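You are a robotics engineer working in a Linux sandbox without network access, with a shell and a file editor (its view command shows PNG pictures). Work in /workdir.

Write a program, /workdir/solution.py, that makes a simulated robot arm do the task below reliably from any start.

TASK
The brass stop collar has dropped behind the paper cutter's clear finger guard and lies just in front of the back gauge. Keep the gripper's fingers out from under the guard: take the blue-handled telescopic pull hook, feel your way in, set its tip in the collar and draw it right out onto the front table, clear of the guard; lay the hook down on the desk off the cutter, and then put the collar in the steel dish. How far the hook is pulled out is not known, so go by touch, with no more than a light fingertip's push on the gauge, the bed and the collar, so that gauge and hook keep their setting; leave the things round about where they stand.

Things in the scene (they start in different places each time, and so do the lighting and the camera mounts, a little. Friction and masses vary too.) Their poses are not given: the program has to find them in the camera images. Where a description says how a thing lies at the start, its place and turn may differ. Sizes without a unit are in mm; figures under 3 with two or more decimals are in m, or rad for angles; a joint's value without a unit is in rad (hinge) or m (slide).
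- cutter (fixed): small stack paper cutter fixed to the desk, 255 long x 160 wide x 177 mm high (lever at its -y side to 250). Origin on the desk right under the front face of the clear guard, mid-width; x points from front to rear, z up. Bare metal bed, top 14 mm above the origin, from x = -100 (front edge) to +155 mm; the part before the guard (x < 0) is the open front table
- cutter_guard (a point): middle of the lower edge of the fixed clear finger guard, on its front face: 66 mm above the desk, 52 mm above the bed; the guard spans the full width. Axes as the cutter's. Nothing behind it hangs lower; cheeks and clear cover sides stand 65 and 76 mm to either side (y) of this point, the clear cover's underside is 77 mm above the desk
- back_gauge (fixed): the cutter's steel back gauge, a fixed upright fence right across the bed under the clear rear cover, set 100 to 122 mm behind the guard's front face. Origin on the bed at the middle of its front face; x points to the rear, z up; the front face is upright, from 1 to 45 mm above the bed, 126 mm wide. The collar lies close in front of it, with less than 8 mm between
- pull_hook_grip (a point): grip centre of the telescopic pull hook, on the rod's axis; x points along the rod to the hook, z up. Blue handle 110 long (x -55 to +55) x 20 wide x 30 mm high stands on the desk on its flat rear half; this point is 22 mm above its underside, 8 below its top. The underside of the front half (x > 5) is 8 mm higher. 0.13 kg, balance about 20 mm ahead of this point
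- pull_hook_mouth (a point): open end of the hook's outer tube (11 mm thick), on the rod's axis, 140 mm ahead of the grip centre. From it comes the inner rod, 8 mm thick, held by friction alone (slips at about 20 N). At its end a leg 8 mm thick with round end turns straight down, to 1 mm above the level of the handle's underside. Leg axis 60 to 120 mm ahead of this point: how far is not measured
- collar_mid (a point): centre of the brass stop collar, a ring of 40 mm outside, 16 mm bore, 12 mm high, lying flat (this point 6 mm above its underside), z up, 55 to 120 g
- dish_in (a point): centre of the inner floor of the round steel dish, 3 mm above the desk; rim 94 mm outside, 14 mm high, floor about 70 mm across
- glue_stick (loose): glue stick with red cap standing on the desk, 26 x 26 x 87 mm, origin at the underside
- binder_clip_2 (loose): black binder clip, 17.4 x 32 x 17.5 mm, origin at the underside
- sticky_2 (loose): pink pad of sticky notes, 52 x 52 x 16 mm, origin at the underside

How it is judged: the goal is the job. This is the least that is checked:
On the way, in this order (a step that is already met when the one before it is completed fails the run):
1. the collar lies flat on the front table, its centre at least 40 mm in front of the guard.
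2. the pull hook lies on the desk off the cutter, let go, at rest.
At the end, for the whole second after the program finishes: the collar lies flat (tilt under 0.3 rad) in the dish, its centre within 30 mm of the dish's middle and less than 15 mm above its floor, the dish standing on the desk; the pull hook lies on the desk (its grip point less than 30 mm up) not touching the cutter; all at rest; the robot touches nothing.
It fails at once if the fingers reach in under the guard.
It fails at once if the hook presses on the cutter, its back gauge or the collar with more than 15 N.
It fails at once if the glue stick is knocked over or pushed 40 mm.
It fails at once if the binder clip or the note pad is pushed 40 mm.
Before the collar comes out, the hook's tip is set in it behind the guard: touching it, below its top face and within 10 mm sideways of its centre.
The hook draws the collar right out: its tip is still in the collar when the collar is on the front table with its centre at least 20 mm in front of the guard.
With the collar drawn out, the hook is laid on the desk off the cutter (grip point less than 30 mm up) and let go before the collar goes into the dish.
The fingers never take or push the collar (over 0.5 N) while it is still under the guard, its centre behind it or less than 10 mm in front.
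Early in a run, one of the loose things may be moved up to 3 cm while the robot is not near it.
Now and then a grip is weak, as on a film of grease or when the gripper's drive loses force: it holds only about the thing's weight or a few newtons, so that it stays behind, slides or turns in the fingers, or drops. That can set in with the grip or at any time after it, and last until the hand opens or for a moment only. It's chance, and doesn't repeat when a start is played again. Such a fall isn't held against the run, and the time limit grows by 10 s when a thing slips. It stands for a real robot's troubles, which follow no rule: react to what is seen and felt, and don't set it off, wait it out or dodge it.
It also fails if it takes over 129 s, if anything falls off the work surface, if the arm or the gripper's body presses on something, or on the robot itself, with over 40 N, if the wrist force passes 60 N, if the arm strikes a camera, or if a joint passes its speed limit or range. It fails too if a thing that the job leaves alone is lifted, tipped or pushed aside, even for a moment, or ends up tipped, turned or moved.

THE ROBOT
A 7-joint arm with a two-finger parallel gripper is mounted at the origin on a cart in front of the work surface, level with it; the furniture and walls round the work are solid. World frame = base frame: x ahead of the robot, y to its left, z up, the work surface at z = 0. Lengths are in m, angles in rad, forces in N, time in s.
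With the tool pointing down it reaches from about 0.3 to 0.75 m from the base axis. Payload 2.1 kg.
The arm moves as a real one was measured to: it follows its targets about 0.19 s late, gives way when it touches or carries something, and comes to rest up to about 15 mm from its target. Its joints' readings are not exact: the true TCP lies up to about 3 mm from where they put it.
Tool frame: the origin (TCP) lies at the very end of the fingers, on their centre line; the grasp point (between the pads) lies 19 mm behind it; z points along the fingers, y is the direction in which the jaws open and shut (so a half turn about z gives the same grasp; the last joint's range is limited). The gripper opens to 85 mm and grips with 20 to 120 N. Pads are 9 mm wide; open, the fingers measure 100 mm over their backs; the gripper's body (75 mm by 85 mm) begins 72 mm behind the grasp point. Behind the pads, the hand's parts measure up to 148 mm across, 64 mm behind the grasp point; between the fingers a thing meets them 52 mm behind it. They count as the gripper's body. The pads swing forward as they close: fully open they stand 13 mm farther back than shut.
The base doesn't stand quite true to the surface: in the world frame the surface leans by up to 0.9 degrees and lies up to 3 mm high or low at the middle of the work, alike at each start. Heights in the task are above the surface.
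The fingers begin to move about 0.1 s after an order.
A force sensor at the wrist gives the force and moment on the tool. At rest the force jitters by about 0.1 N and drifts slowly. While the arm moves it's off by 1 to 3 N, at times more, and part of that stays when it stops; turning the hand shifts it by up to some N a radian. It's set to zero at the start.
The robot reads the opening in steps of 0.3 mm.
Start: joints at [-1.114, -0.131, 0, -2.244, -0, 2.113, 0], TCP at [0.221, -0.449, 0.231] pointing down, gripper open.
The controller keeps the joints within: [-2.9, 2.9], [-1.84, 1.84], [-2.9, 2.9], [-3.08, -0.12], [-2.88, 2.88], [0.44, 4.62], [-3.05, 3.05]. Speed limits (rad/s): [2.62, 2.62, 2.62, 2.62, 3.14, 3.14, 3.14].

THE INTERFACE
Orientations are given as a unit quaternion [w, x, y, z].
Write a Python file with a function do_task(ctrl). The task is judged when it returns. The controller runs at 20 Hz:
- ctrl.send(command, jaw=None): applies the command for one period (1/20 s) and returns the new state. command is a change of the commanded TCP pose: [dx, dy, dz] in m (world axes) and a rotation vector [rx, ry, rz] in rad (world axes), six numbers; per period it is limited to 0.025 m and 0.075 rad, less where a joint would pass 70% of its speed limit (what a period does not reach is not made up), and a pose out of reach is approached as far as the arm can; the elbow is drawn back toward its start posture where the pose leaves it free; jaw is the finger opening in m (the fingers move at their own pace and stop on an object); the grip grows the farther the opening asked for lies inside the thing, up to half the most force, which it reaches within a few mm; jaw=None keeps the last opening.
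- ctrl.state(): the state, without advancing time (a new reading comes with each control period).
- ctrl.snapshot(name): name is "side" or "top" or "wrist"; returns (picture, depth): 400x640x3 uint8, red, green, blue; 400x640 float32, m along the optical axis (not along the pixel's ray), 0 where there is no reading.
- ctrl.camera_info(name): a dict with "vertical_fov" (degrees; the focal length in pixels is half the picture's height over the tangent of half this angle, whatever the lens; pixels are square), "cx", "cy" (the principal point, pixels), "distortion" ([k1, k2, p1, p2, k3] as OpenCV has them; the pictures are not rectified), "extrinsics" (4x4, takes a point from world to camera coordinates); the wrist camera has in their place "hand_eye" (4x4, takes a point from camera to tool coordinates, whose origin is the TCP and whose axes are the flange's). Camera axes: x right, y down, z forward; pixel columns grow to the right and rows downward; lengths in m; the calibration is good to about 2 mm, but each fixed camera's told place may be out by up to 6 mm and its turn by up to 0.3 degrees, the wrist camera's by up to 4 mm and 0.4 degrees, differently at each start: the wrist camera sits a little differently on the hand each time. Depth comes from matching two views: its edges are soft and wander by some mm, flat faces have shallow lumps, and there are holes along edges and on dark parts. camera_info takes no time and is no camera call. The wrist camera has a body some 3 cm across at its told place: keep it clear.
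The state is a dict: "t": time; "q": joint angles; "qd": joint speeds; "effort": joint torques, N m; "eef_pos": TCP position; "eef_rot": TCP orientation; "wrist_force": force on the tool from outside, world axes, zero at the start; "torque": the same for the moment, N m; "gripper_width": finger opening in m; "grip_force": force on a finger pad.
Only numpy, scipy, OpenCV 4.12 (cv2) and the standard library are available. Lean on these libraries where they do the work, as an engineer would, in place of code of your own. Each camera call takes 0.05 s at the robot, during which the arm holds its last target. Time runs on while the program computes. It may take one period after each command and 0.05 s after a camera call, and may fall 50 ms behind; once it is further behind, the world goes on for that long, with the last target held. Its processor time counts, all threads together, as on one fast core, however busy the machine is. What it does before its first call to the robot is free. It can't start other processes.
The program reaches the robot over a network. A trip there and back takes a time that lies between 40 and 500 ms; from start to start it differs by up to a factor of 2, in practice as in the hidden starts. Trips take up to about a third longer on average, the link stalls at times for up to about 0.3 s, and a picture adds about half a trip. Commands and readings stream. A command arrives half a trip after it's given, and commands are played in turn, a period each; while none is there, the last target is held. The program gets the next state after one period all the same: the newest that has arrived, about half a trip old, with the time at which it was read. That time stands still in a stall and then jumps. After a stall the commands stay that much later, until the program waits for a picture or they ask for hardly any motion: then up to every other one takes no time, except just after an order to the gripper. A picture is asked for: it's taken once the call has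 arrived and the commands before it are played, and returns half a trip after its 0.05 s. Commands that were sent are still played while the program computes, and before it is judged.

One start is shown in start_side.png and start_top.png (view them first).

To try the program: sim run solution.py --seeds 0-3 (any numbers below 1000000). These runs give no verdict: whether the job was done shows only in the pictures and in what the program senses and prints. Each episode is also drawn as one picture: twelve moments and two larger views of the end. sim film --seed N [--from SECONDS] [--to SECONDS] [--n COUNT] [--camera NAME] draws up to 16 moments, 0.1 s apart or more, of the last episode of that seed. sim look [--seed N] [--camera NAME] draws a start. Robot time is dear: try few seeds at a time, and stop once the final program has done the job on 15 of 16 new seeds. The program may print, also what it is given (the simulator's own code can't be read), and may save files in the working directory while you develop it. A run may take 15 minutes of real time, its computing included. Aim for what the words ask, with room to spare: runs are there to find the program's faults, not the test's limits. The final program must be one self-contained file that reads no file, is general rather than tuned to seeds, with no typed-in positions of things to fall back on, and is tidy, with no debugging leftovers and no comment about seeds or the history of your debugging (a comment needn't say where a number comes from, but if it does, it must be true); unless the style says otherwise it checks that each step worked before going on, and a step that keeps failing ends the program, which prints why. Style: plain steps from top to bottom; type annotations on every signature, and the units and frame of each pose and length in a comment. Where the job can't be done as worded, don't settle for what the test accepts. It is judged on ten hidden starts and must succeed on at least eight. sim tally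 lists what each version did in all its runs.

View /workdir/start_side.png

View /workdir/start_top.png

```bash
cd /workdir; ls -la; sim --help; sim run --help; sim look --help; sim film --help; nproc; python3 -c "import matplotlib; print(matplotlib.__version__)"; python3 --version
```

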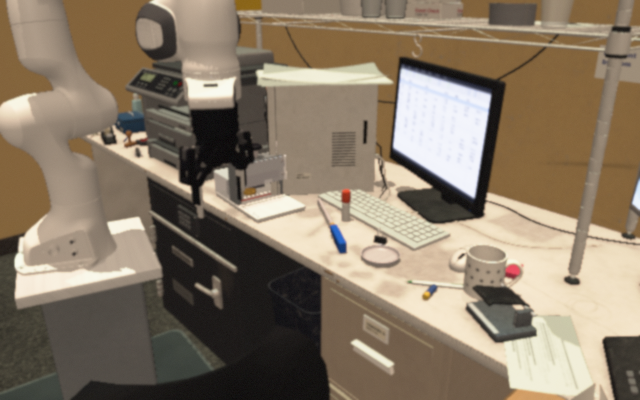

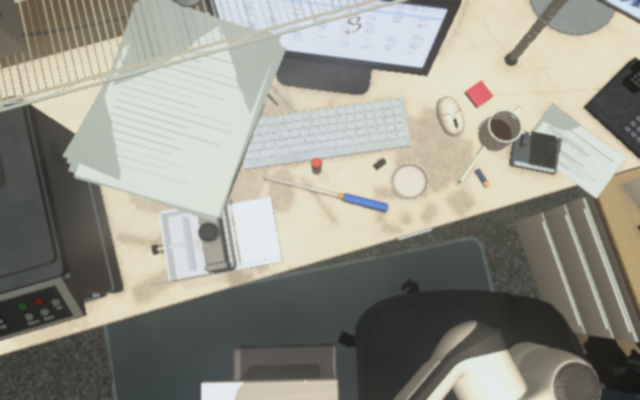

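```text
total 628
drwxr-xr-x  3 agent agent   4096 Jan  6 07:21 .
drwxr-xr-x 23 root  root    4096 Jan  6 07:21 ..
drwxr-xr-x  2 agent agent   4096 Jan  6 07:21 pics
-rw-r--r--  1 agent agent 340210 Jan  1  1970 start_side.png
-rw-r--r--  1 agent agent 282646 Jan  1  1970 start_top.png
usage: sim [-h] {run,look,film,tally} ...

positional arguments:
  {run,look,film,tally}

options:
  -h, --help            show this help message and exit
usage: sim run [-h] [--seeds SEEDS] [--film] program

positional arguments:
  program

options:
  -h, --help     show this help message and exit
  --seeds SEEDS
  --film
usage: sim look [-h] [--seed SEED] [--camera CAMERA]

options:
  -h, --help       show this help message and exit
  --seed SEED
  --camera CAMERA
usage: sim film [-h] [--seed SEED] [--from START] [--to STOP] [--n N]
                [--camera CAMERA]

options:
  -h, --help       show this help message and exit
  --seed SEED
  --from START
  --to STOP
  --n N
  --camera CAMERA
4
Python 3.13.15
Traceback (most recent call last):
  File "<string>", line 1, in <module>
    import matplotlib; print(matplotlib.__version__)
    ^^^^^^^^^^^^^^^^^
ModuleNotFoundError: No module named 'matplotlib'
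```

```bash
cd /workdir; for s in 0 1 2 3 4 5; do sim look --seed $s --camera top; done; sim look --seed 0; sim look --seed 0 --camera wrist; ls pics; sim tally
```

```text
picture: /workdir/pics/look_1.png
picture: /workdir/pics/look_2.png
picture: /workdir/pics/look_3.png
picture: /workdir/pics/look_4.png
picture: /workdir/pics/look_5.png
picture: /workdir/pics/look_6.png
picture: /workdir/pics/look_7.png
picture: /workdir/pics/look_8.png
look_1.png
look_2.png
look_3.png
look_4.png
look_5.png
look_6.png
look_7.png
look_8.png
no runs yet
```

```bash
cd /workdir; python3 -c "
import cv2,numpy as np
im=[cv2.imread(f'pics/look_{i}.png') for i in range(1,9)]
print([i.shape for i in im])
cv2.imwrite('m.png',np.vstack([np.hstack(im[i:i+2]) for i in (0,2,4)]))
"
```

View /workdir/m.png

View /workdir/pics/look_7.png

View /workdir/pics/look_8.png

```text
[(400, 640, 3), (400, 640, 3), (400, 640, 3), (400, 640, 3), (400, 640, 3), (400, 640, 3), (400, 640, 3), (400, 640, 3)]
```

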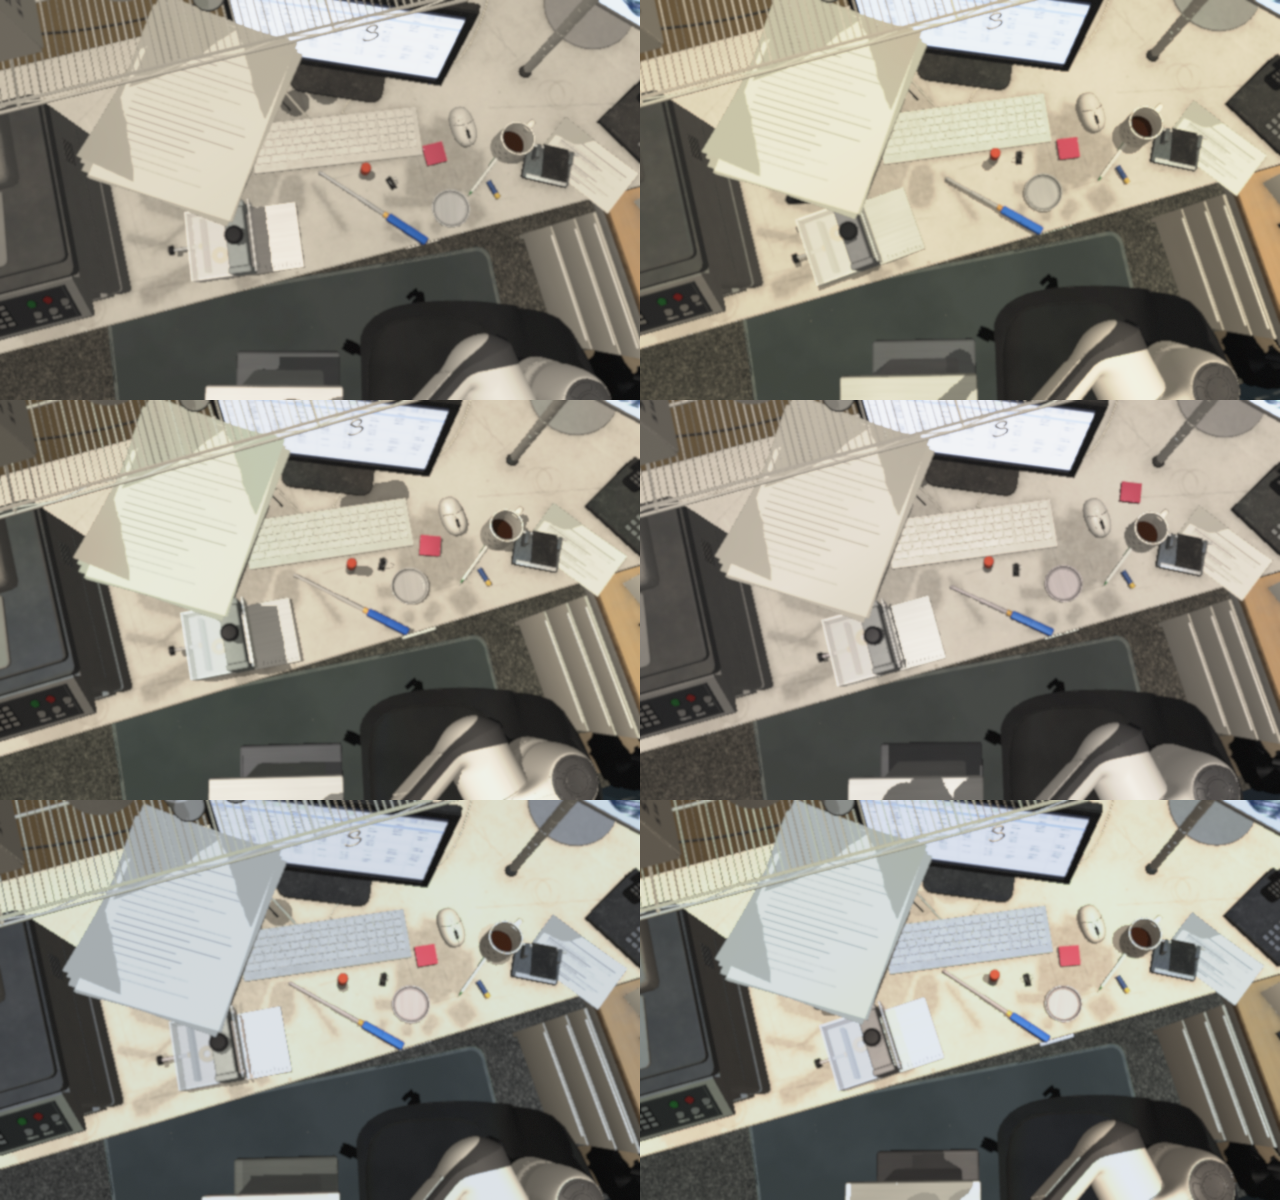

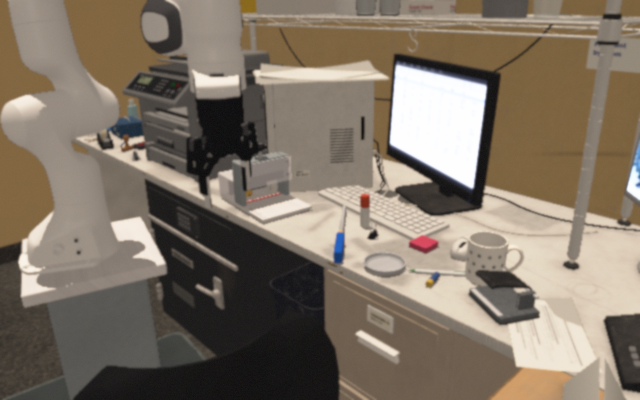

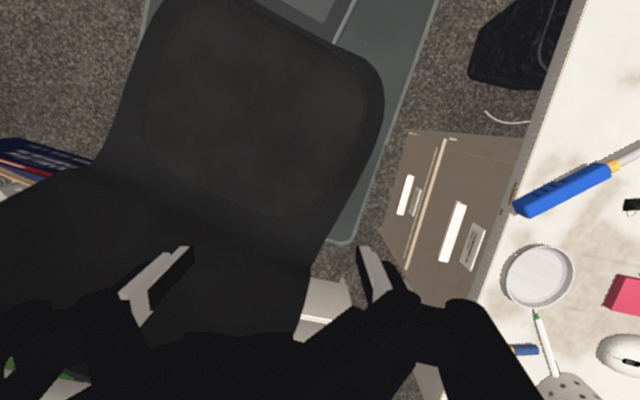

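```bash
cd /workdir; mkdir -p d; cat > p0.py <<'E'
import pickle, numpy as np, os, time
def do_task(ctrl):
    out={'state':ctrl.state()}
    for n in ('top','side','wrist'):
        out[n]=ctrl.snapshot(n); out[n+'_info']=ctrl.camera_info(n)
        print(n,out[n+'_info'], ctrl.state()['t'])
    print(out['state'])
    k=len([f for f in os.listdir('d') if f.startswith('p0')])
    pickle.dump(out,open(f'd/p0_{k}.pkl','wb'))
E
time sim run p0.py --seeds 0; ls d; sim tally
```

```text
seed 0: ran (3.76 s)
  peaks (forces smoothed over 0.04 s; joint_speed as a share of its limit): {'wrist_N': 0.05, 'joint_speed': 0.0}
  printed:
    top {'vertical_fov': 39.148239969050834, 'cx': 318.81323273266537, 'cy': 199.24764234424737, 'distortion': array([-0.01293661,  0.        ,  0.        ,  0.        ,  0.        ]), 'extrinsics': array([[ 0.0026113 , -0.99994268,  0.01038352, -0.10348384],
           [-0.98553071, -0.00433316, -0.16944158,  0.5879259 ],
           [ 0.16947686, -0.00979082, -0.98548553,  1.28287007],
           [ 0.        ,  0.        ,  0.        ,  1.        ]])} 0.5417
    side {'vertical_fov': 41.73088465982454, 'cx': 320.42882995201956, 'cy': 195.59040051407223, 'distortion': array([-0.03612189,  0.        ,  0.        ,  0.        ,  0.        ]), 'extrinsics': array([[ 0.88295896, -0.46904493, -0.01950172, -0.56026255],
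           [-0.18409232, -0.30773436, -0.93349321,  0.13134216],
           [ 0.43184891,  0.82782632, -0.35806438,  1.26454547],
           [ 0.        ,  0.        ,  0.        ,  1.        ]])} 1.3833
    wrist {'vertical_fov': 63.939067975563646, 'cx': 317.9814624414615, 'cy': 196.07147757383132, 'distortion': array([-0.01208223,  0.        ,  0.        ,  0.        ,  0.        ]), 'hand_eye': array([[-6.36022645e-04,  9.70756587e-01,  2.40065085e-01,
            -6.74909809e-02],
           [-9.99999402e-01, -8.30987896e-04,  7.10910159e-04,
            -2.47259642e-02],
           [ 8.89611899e-04, -2.40064490e-01,  9.70756535e-01,
            -1.70683941e-01],
           [ 0.00000000e+00,  0.00000000e+00,  0.00000000e+00,
             1.00000000e+00]])} 2.2167
    {'t': 0.0, 'q': array([-1.11400153e+00, -1.30815433e-01,  2.94814193e-06, -2.24404156e+00,
           -1.72749658e-07,  2.11267615e+00,  2.82409094e-06]), 'qd': array([-1.59491668e-03, -5.52611682e-04, -1.41521733e-03, -1.31938861e-04,
            5.21459319e-04,  1.98423368e-03, -4.10658385e-05]), 'effort': array([  0.13114382, -26.65350648,   0.04113062,  23.18515068,
             0.68387012,   2.41368063,   0.04025972]), 'eef_pos': array([ 0.22048458, -0.44862583,  0.23101699]), 'eef_rot': array([-1.45144031e-04,  8.48844467e-01, -5.28642597e-01, -2.33563741e-04]), 'wrist_force': array([0., 0., 0.]), 'torque': array([-0.00363536, -0.00235149, -0.00546816]), 'grip_force': 0.0, 'gripper_width': 0.08526}
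1 run
p0_0.pkl
version 1, p0.py: 1 runs, on seeds 0; peak wrist force 0 N, highest fall 0 mm, largest shift of a thing to be left alone 0 mm
The program as it stands hasn't run.

real	0m6.656s
user	0m0.023s
sys	0m0.008s
```

```bash
cd /workdir; cat > lib.py <<'E'
import pickle, numpy as np, cv2
from scipy.spatial.transform import Rotation as Rot
def K(info):
    f=200/np.tan(np.radians(info['vertical_fov'])/2)
    return np.array([[f,0,info['cx']],[0,f,info['cy']],[0,0,1]])
def rays(info):
    u,v=np.meshgrid(np.arange(640.),np.arange(400.))
    p=cv2.undistortPoints(np.stack([u,v],-1).reshape(-1,1,2),K(info),np.array(info['distortion'])).reshape(400,640,2)
    return np.dstack([p,np.ones((400,640))])
def Tof(s):
    T=np.eye(4); q=s['eef_rot']; T[:3,:3]=Rot.from_quat([q[1],q[2],q[3],q[0]]).as_matrix(); T[:3,3]=s['eef_pos']; return T
def cloud(d,info,T):
    return (rays(info)*d[...,None])@T[:3,:3].T+T[:3,3]
def cm(z,a,b,valid=None):
    o=cv2.applyColorMap((np.clip((z-a)/(b-a),0,1)*255).astype(np.uint8),cv2.COLORMAP_TURBO)
    if valid is not None:o[~valid]=0
    return o
E
python3 -c "
from lib import *
o=pickle.load(open('d/p0_0.pkl','rb'))
ims=[]
for n in ('top','side'):
    T=np.linalg.inv(o[n+'_info']['extrinsics']);print(T[:3,3])
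    im,d=o[n];P=cloud(d,o[n+'_info'],T)
    sl=np.s_[130:310,140:500]
    ims.append(np.hstack([cv2.resize(x[sl],None,fx=2.5,fy=2.5,interpolation=cv2.INTER_NEAREST) for x in (im[...,::-1],cm(P[...,2],-.02,.2,d>0))]))
    if n=='top':
        for u,v in [(300,205),(302,268),(275,240),(234,235),(408,228),(322,174),(450,208),(365,168),(390,183),(190,278),(240,200),(255,160),(415,150),(350,258),(500,215)]:print(u,v,P[v,u].round(3))
cv2.imwrite('m.png',np.vstack(ims))
print(Tof(o['state']))
"
```

View /workdir/m.png

```text
[ 0.36227247 -0.08836998  1.36494351]
300 205 [ 0.581 -0.056  0.006]
302 268 [ 0.428 -0.062  0.008]
275 240 [0.494 0.003 0.017]
234 235 [0.488 0.078 0.185]
408 228 [ 0.362 -0.088  1.365]
322 174 [ 0.656 -0.109  0.019]
450 208 [ 0.575 -0.422  0.011]
365 168 [ 0.655 -0.208  0.095]
390 183 [ 0.635 -0.276  0.017]
190 278 [ 0.362 -0.088  1.365]
240 200 [ 0.362 -0.088  1.365]
255 160 [ 0.362 -0.088  1.365]
415 150 [ 0.718 -0.339  0.021]
350 258 [ 0.452 -0.177  0.011]
500 215 [ 0.557 -0.543  0.016]
[-0.02722466 -1.26919383  0.56446962]
[[ 4.41073900e-01 -8.97470755e-01 -2.43059943e-04  2.20484583e-01]
 [-8.97470619e-01 -4.41073967e-01  4.93352901e-04 -4.48625827e-01]
 [-5.49977214e-04  5.34069273e-07 -9.99999849e-01  2.31016994e-01]
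 [ 0.00000000e+00  0.00000000e+00  0.00000000e+00  1.00000000e+00]]
```

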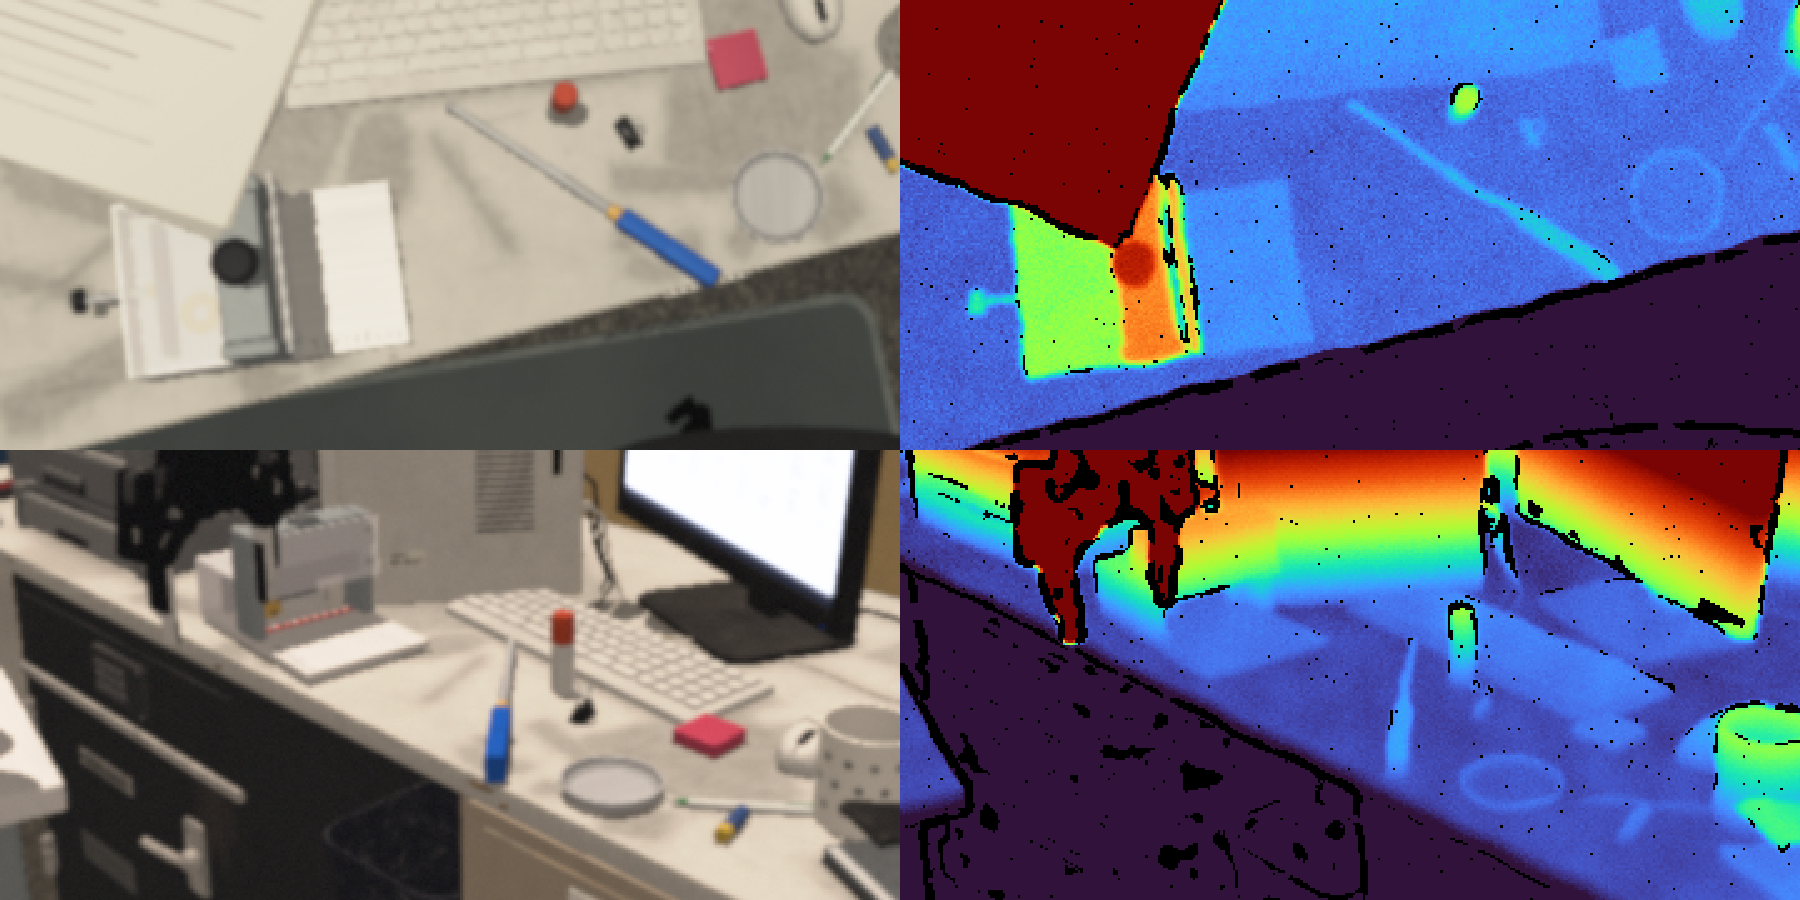

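```bash
cd /workdir; python3 -c "
from lib import *
o=pickle.load(open('d/p0_0.pkl','rb'))
H=np.full((600,700),-1.)
for n in ('top','side','wrist'):
    T=np.linalg.inv(o[n+'_info']['extrinsics']) if n!='wrist' else Tof(o['state'])@o['wrist_info']['hand_eye']
    im,d=o[n];P=cloud(d,o[n+'_info'],T)[d>0]
    r=((1.1-P[:,0])/.002).astype(int);c=((.5-P[:,1])/.002).astype(int);k=(r>=0)&(r<600)&(c>=0)&(c<700)
    np.maximum.at(H,(r[k],c[k]),P[k,2])
H=cv2.dilate(H,np.ones((2,2)))
im=cv2.resize(cm(H,-.1,.5,H>-1),None,fx=1.6,fy=1.6)
for x in np.arange(0,1.1,.1):
    r=int((1.1-x)/.002*1.6);cv2.line(im,(0,r),(2000,r),(128,128,128));cv2.putText(im,'%.1f'%x,(0,r),0,.5,(255,255,255))
for y in np.arange(-.8,.5,.1):
    r=int((.5-y)/.002*1.6);cv2.line(im,(r,0),(r,2000),(128,128,128));cv2.putText(im,'%.1f'%y,(r,15),0,.5,(255,255,255))
cv2.imwrite('m.png',im)
n='top';P=cloud(o[n][1],o[n+'_info'],np.linalg.inv(o[n+'_info']['extrinsics']))
print(P[215,230],P[150,245],P[60,290])
"
```

View /workdir/m.png

```text
[0.50479841 0.06078124 0.36555951] [0.62629483 0.03757281 0.36032143] [ 0.80347718 -0.04297361  0.35772578]
```

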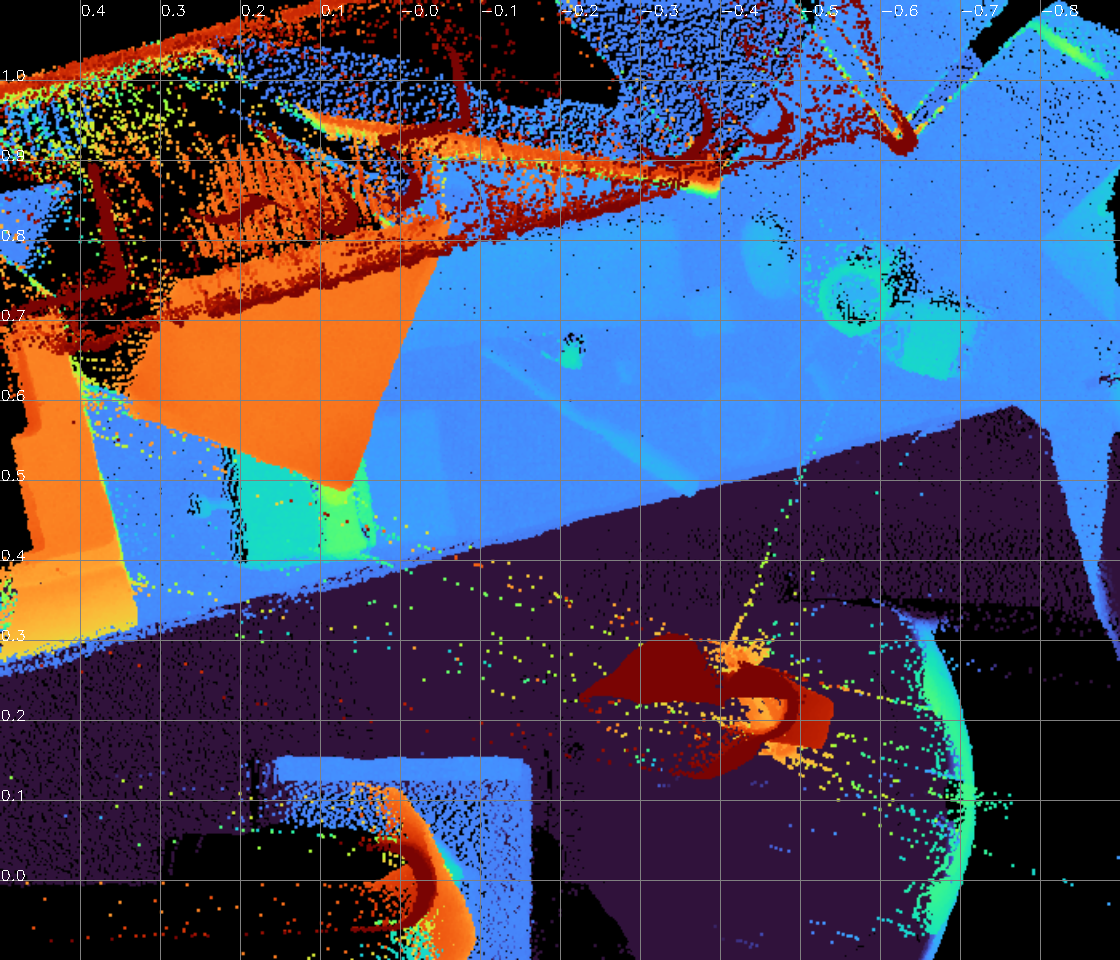

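```bash
cd /workdir; cat > p1.py <<'E'
import pickle, numpy as np, os
from scipy.spatial.transform import Rotation as Rot
def rot(s):
    q=s['eef_rot']; return Rot.from_quat([q[1],q[2],q[3],q[0]])
def hand(yaw,tilt):
    f=np.array([np.cos(yaw),np.sin(yaw),0]);u=np.array([0,0,1.])
    z=f*np.sin(tilt)-u*np.cos(tilt); x=-(f*np.cos(tilt)+u*np.sin(tilt))
    return Rot.from_matrix(np.c_[x,np.cross(z,x),z])
def do_task(ctrl):
    s=ctrl.state(); C={'p':s['eef_pos'].copy(),'R':rot(s)}; log=[]; shots={}
    def step(p,R,jaw=None):
        s=ctrl.send(np.r_[p-C['p'],(R*C['R'].inv()).as_rotvec()],jaw); C['p']=p;C['R']=R
        log.append((p,R.as_quat(),s)); return s
    def move(p,R,T,wait=20,jaw=None):
        p=np.array(p);p0,R0=C['p'],C['R'];rv=(R*R0.inv()).as_rotvec();n=int(T*20)
        for i in range(1,n+1):
            a=.5-.5*np.cos(np.pi*i/n); step(p0+a*(p-p0),Rot.from_rotvec(a*rv)*R0,jaw)
        for i in range(wait): s=step(p,R,jaw)
        print(round(s['t'],2),'err',((s['eef_pos']-p)*1e3).round(1),np.degrees((rot(s)*R.inv()).as_rotvec()).round(2),s['wrist_force'].round(2),s['torque'].round(3),s['q'].round(2))
    def shot(k,n='wrist'):
        im,d=ctrl.snapshot(n); shots[k]=(im,d,ctrl.camera_info(n),ctrl.state())
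    r=np.radians
    shot('top','top')
    move([.55,-.27,.14],hand(r(57),r(0)),2.5); shot('hook0')
    move([.55,-.27,.10],hand(r(57),r(30)),1.5); shot('hook30')
    o=np.array([.495,.043,0]);y=r(96);f=np.array([np.cos(y),np.sin(y),0])
    move(o-.12*f+[0,0,.12],hand(y,r(30)),1.5); shot('c30hi')
    move(o-.12*f+[0,0,.05],hand(y,r(30)),1.); shot('c30'); shot('top2','top'); shot('side2','side')
    move(o-.12*f+[0,0,.05],hand(y,r(45)),1.); shot('c45')
    move(o-.07*f+[0,0,.05],hand(y,r(60)),1.5); shot('c60')
    move(o-.2*f+[0,0,.06],hand(y,r(35)),1.5)
    move(o-.14*f+[0,0,.06],hand(y,r(35)),4)
    for k in range(6): move(C['p']+[0,0,-.002],C['R'],.2,16)
    for k in range(6): move(C['p']+[0,0,.002],C['R'],.2,16)
    for k in range(6): move(C['p']+[.002,0,0],C['R'],.2,16)
    for k in range(6): move(C['p']+[-.002,0,0],C['R'],.2,16)
    move(C['p'],C['R'],.2,20,jaw=.02); shot('shut')
    pickle.dump((log,shots),open('d/p1.pkl','wb'))
E
sim run p1.py --seeds 0; python3 -c "
from lib import *
log,sh=pickle.load(open('d/p1.pkl','rb'))
ims=[]
for k in ['hook0','hook30','c30hi','c30','c45','c60']:
    im,d,info,s=sh[k];P=cloud(d,info,Tof(s)@info['hand_eye'])
    ims.append(np.hstack([im[...,::-1],cm(P[...,2],-.02,.1,d>0)]))
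cv2.imwrite('m.png',np.vstack(ims[:3]));cv2.imwrite('m2.png',np.vstack(ims[3:]))
cv2.imwrite('m3.png',np.vstack([np.hstack([sh[k][0][...,::-1] for k in kk]) for kk in (('top2','side2'),('shut','top'))]))
"
```

View /workdir/m.png

View /workdir/m2.png

View /workdir/m3.png

```text
seed 0: ran (57.88 s, 0.07 s of it while the program computed)
  peaks (forces smoothed over 0.04 s; joint_speed as a share of its limit): {'wrist_N': 0.8, 'joint_speed': 0.35}
  printed:
    3.98 err [-6.   4.2 -1.7] [0.62 0.32 0.55] [ 2.05 -1.97 -0.09] [-0.146 -0.109 -0.011] [-0.62  0.29  0.17 -1.96 -0.05  2.23  1.72]
    7.42 err [-5.  -2.8 -6. ] [-1.49  1.27 -0.48] [ 2.   -1.93  1.08] [-0.656  0.23  -0.058] [-0.82  0.41  0.19 -1.96  0.54  2.25  1.14]
    10.8 err [ 8.8  0.9 -5.3] [ 0.17 -0.17 -1.19] [ 0.64 -0.99  1.37] [-0.69  -0.12  -0.016] [-0.67  0.28  0.31 -2.09  0.45  2.08  0.86]
    13.72 err [-5.9 -0.1 -0.8] [-0.11  1.38  0.18] [ 0.77 -0.68  1.09] [-0.689 -0.171 -0.028] [-0.58  0.38  0.23 -2.12  0.45  2.17  0.79]
    18.35 err [-4.7 -3.9 -6.5] [-2.21  0.73 -0.09] [ 1.16 -0.98  1.88] [-0.936 -0.171 -0.012] [-0.65  0.53  0.21 -1.98  0.56  1.98  0.66]
    21.83 err [-4.7 -2.6 -7.6] [-2.52  0.88  0.2 ] [ 1.48 -0.9   2.27] [-1.136 -0.189 -0.032] [-0.73  0.66  0.28 -1.92  0.65  1.84  0.61]
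    25.23 err [-0.8  4.1 -2.5] [ 1.51 -0.14  0.26] [ 1.11 -0.54  1.31] [-0.794 -0.141 -0.018] [-0.72  0.53  0.21 -1.88  0.44  1.97  0.68]
    30.15 err [-1.4 -3.8 -4.9] [0.37 0.67 1.3 ] [ 0.84 -0.7   1.66] [-0.78  -0.166 -0.019] [-0.64  0.46  0.21 -2.    0.47  2.04  0.71]
    31.23 err [-1.1 -2.8 -3.3] [0.4  0.64 1.24] [ 1.4  -0.57  1.66] [-0.784 -0.17  -0.026] [-0.64  0.46  0.21 -2.    0.47  2.05  0.71]
    32.23 err [-1.6 -1.8 -2.6] [0.36 0.66 1.17] [ 1.03 -0.52  1.44] [-0.785 -0.168 -0.016] [-0.63  0.46  0.21 -2.    0.47  2.05  0.71]
    33.2 err [-1.8 -1.5 -1.4] [0.32 0.65 1.12] [ 1.15 -0.57  1.66] [-0.787 -0.154 -0.026] [-0.63  0.46  0.21 -2.01  0.47  2.05  0.71]
    34.14 err [-2.  -1.5 -0.1] [0.26 0.66 1.06] [ 1.19 -0.84  1.68] [-0.787 -0.172 -0.026] [-0.63  0.46  0.21 -2.01  0.48  2.06  0.71]
    35.12 err [-2.5 -1.4  0.8] [0.18 0.69 0.99] [ 1.45 -0.76  1.4 ] [-0.8   -0.169 -0.02 ] [-0.63  0.46  0.21 -2.01  0.48  2.06  0.71]
    36.22 err [-3.3 -1.2  1.4] [0.1  0.72 0.93] [ 1.07 -0.62  1.8 ] [-0.773 -0.183 -0.024] [-0.63  0.46  0.21 -2.02  0.48  2.07  0.71]
    37.23 err [-3.3 -1.2 -0.7] [0.09 0.72 0.92] [ 1.18 -0.54  1.62] [-0.781 -0.174 -0.013] [-0.63  0.46  0.21 -2.02  0.48  2.07  0.71]
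    38.21 err [-3.3 -1.2 -2.6] [0.1  0.72 0.92] [ 1.23 -0.61  1.67] [-0.783 -0.173 -0.017] [-0.63  0.46  0.21 -2.02  0.48  2.07  0.71]
    39.13 err [-3.2 -1.2 -4.6] [0.11 0.71 0.91] [ 1.27 -0.43  1.7 ] [-0.79  -0.182 -0.025] [-0.63  0.46  0.21 -2.02  0.48  2.07  0.71]
    40.23 err [-2.9 -1.3 -6.1] [0.08 0.66 0.89] [ 0.95 -0.44  1.53] [-0.788 -0.168 -0.027] [-0.63  0.46  0.21 -2.02  0.48  2.07  0.71]
    41.23 err [-2.1 -1.8 -6.4] [-0.03  0.49  0.89] [ 1.14 -0.7   1.38] [-0.773 -0.164 -0.012] [-0.63  0.46  0.21 -2.02  0.48  2.07  0.71]
    42.22 err [-1.3 -2.1 -6.9] [-0.13  0.34  0.89] [ 1.37 -0.25  1.44] [-0.77  -0.161 -0.035] [-0.63  0.45  0.21 -2.02  0.48  2.07  0.71]
    43.2 err [-3.  -1.4 -6.7] [-0.14  0.33  0.96] [ 0.96 -0.46  1.35] [-0.777 -0.156 -0.027] [-0.63  0.45  0.21 -2.02  0.48  2.07  0.71]
    44.16 err [-4.3 -1.2 -6.4] [-0.18  0.26  1.02] [ 0.95 -0.52  1.43] [-0.791 -0.161 -0.032] [-0.63  0.45  0.21 -2.01  0.48  2.07  0.71]
    45.22 err [-4.4 -1.2 -5.4] [-0.27  0.16  0.98] [ 0.81 -0.7   1.45] [-0.805 -0.162 -0.026] [-0.63  0.45  0.21 -2.01  0.48  2.07  0.72]
    46.15 err [-4.9 -1.3 -4.5] [-0.35  0.09  0.93] [ 0.94 -0.5   1.59] [-0.778 -0.146 -0.028] [-0.63  0.45  0.21 -2.01  0.48  2.07  0.72]
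    47.17 err [-5.2 -1.3 -3.5] [-0.45  0.01  0.87] [ 0.91 -0.43  1.58] [-0.756 -0.153 -0.011] [-0.62  0.45  0.21 -2.    0.48  2.07  0.72]
    48.2 err [-5.3 -1.3 -2.5] [-0.54 -0.08  0.81] [ 0.95 -0.59  1.52] [-0.772 -0.142 -0.006] [-0.62  0.45  0.21 -2.    0.48  2.07  0.72]
    49.16 err [-3.3 -1.3 -2.4] [-0.55 -0.08  0.8 ] [ 0.66 -0.55  1.43] [-0.766 -0.141 -0.021] [-0.62  0.45  0.21 -2.    0.48  2.07  0.72]
    50.23 err [-1.5 -1.9 -2.5] [-0.57 -0.06  0.75] [ 1.07 -0.5   1.54] [-0.773 -0.156 -0.02 ] [-0.62  0.45  0.21 -2.    0.48  2.07  0.72]
    51.17 err [ 0.4 -2.4 -2.6] [-0.59 -0.05  0.7 ] [ 0.87 -0.69  1.34] [-0.792 -0.125 -0.012] [-0.62  0.45  0.21 -2.    0.48  2.07  0.72]
    52.17 err [ 1.2 -2.5 -3.4] [-0.56  0.08  0.65] [ 0.95 -0.59  1.14] [-0.789 -0.141 -0.005] [-0.62  0.45  0.21 -2.    0.48  2.07  0.72]
    53.22 err [ 1.5 -2.4 -4.4] [-0.51  0.26  0.61] [ 1.31 -0.78  1.63] [-0.787 -0.156 -0.025] [-0.62  0.45  0.21 -2.01  0.48  2.07  0.72]
    54.21 err [ 2.  -2.4 -5.4] [-0.46  0.42  0.56] [ 0.94 -0.67  1.82] [-0.781 -0.166 -0.027] [-0.62  0.45  0.21 -2.01  0.48  2.07  0.72]
    55.42 err [ 1.9 -2.4 -5.4] [-0.46  0.43  0.56] [ 0.93 -0.36  1.71] [-0.774 -0.168 -0.011] [-0.62  0.45  0.21 -2.01  0.48  2.07  0.72]
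seed 0 drawn, picture: /workdir/pics/film_2_0.png
1 run
```

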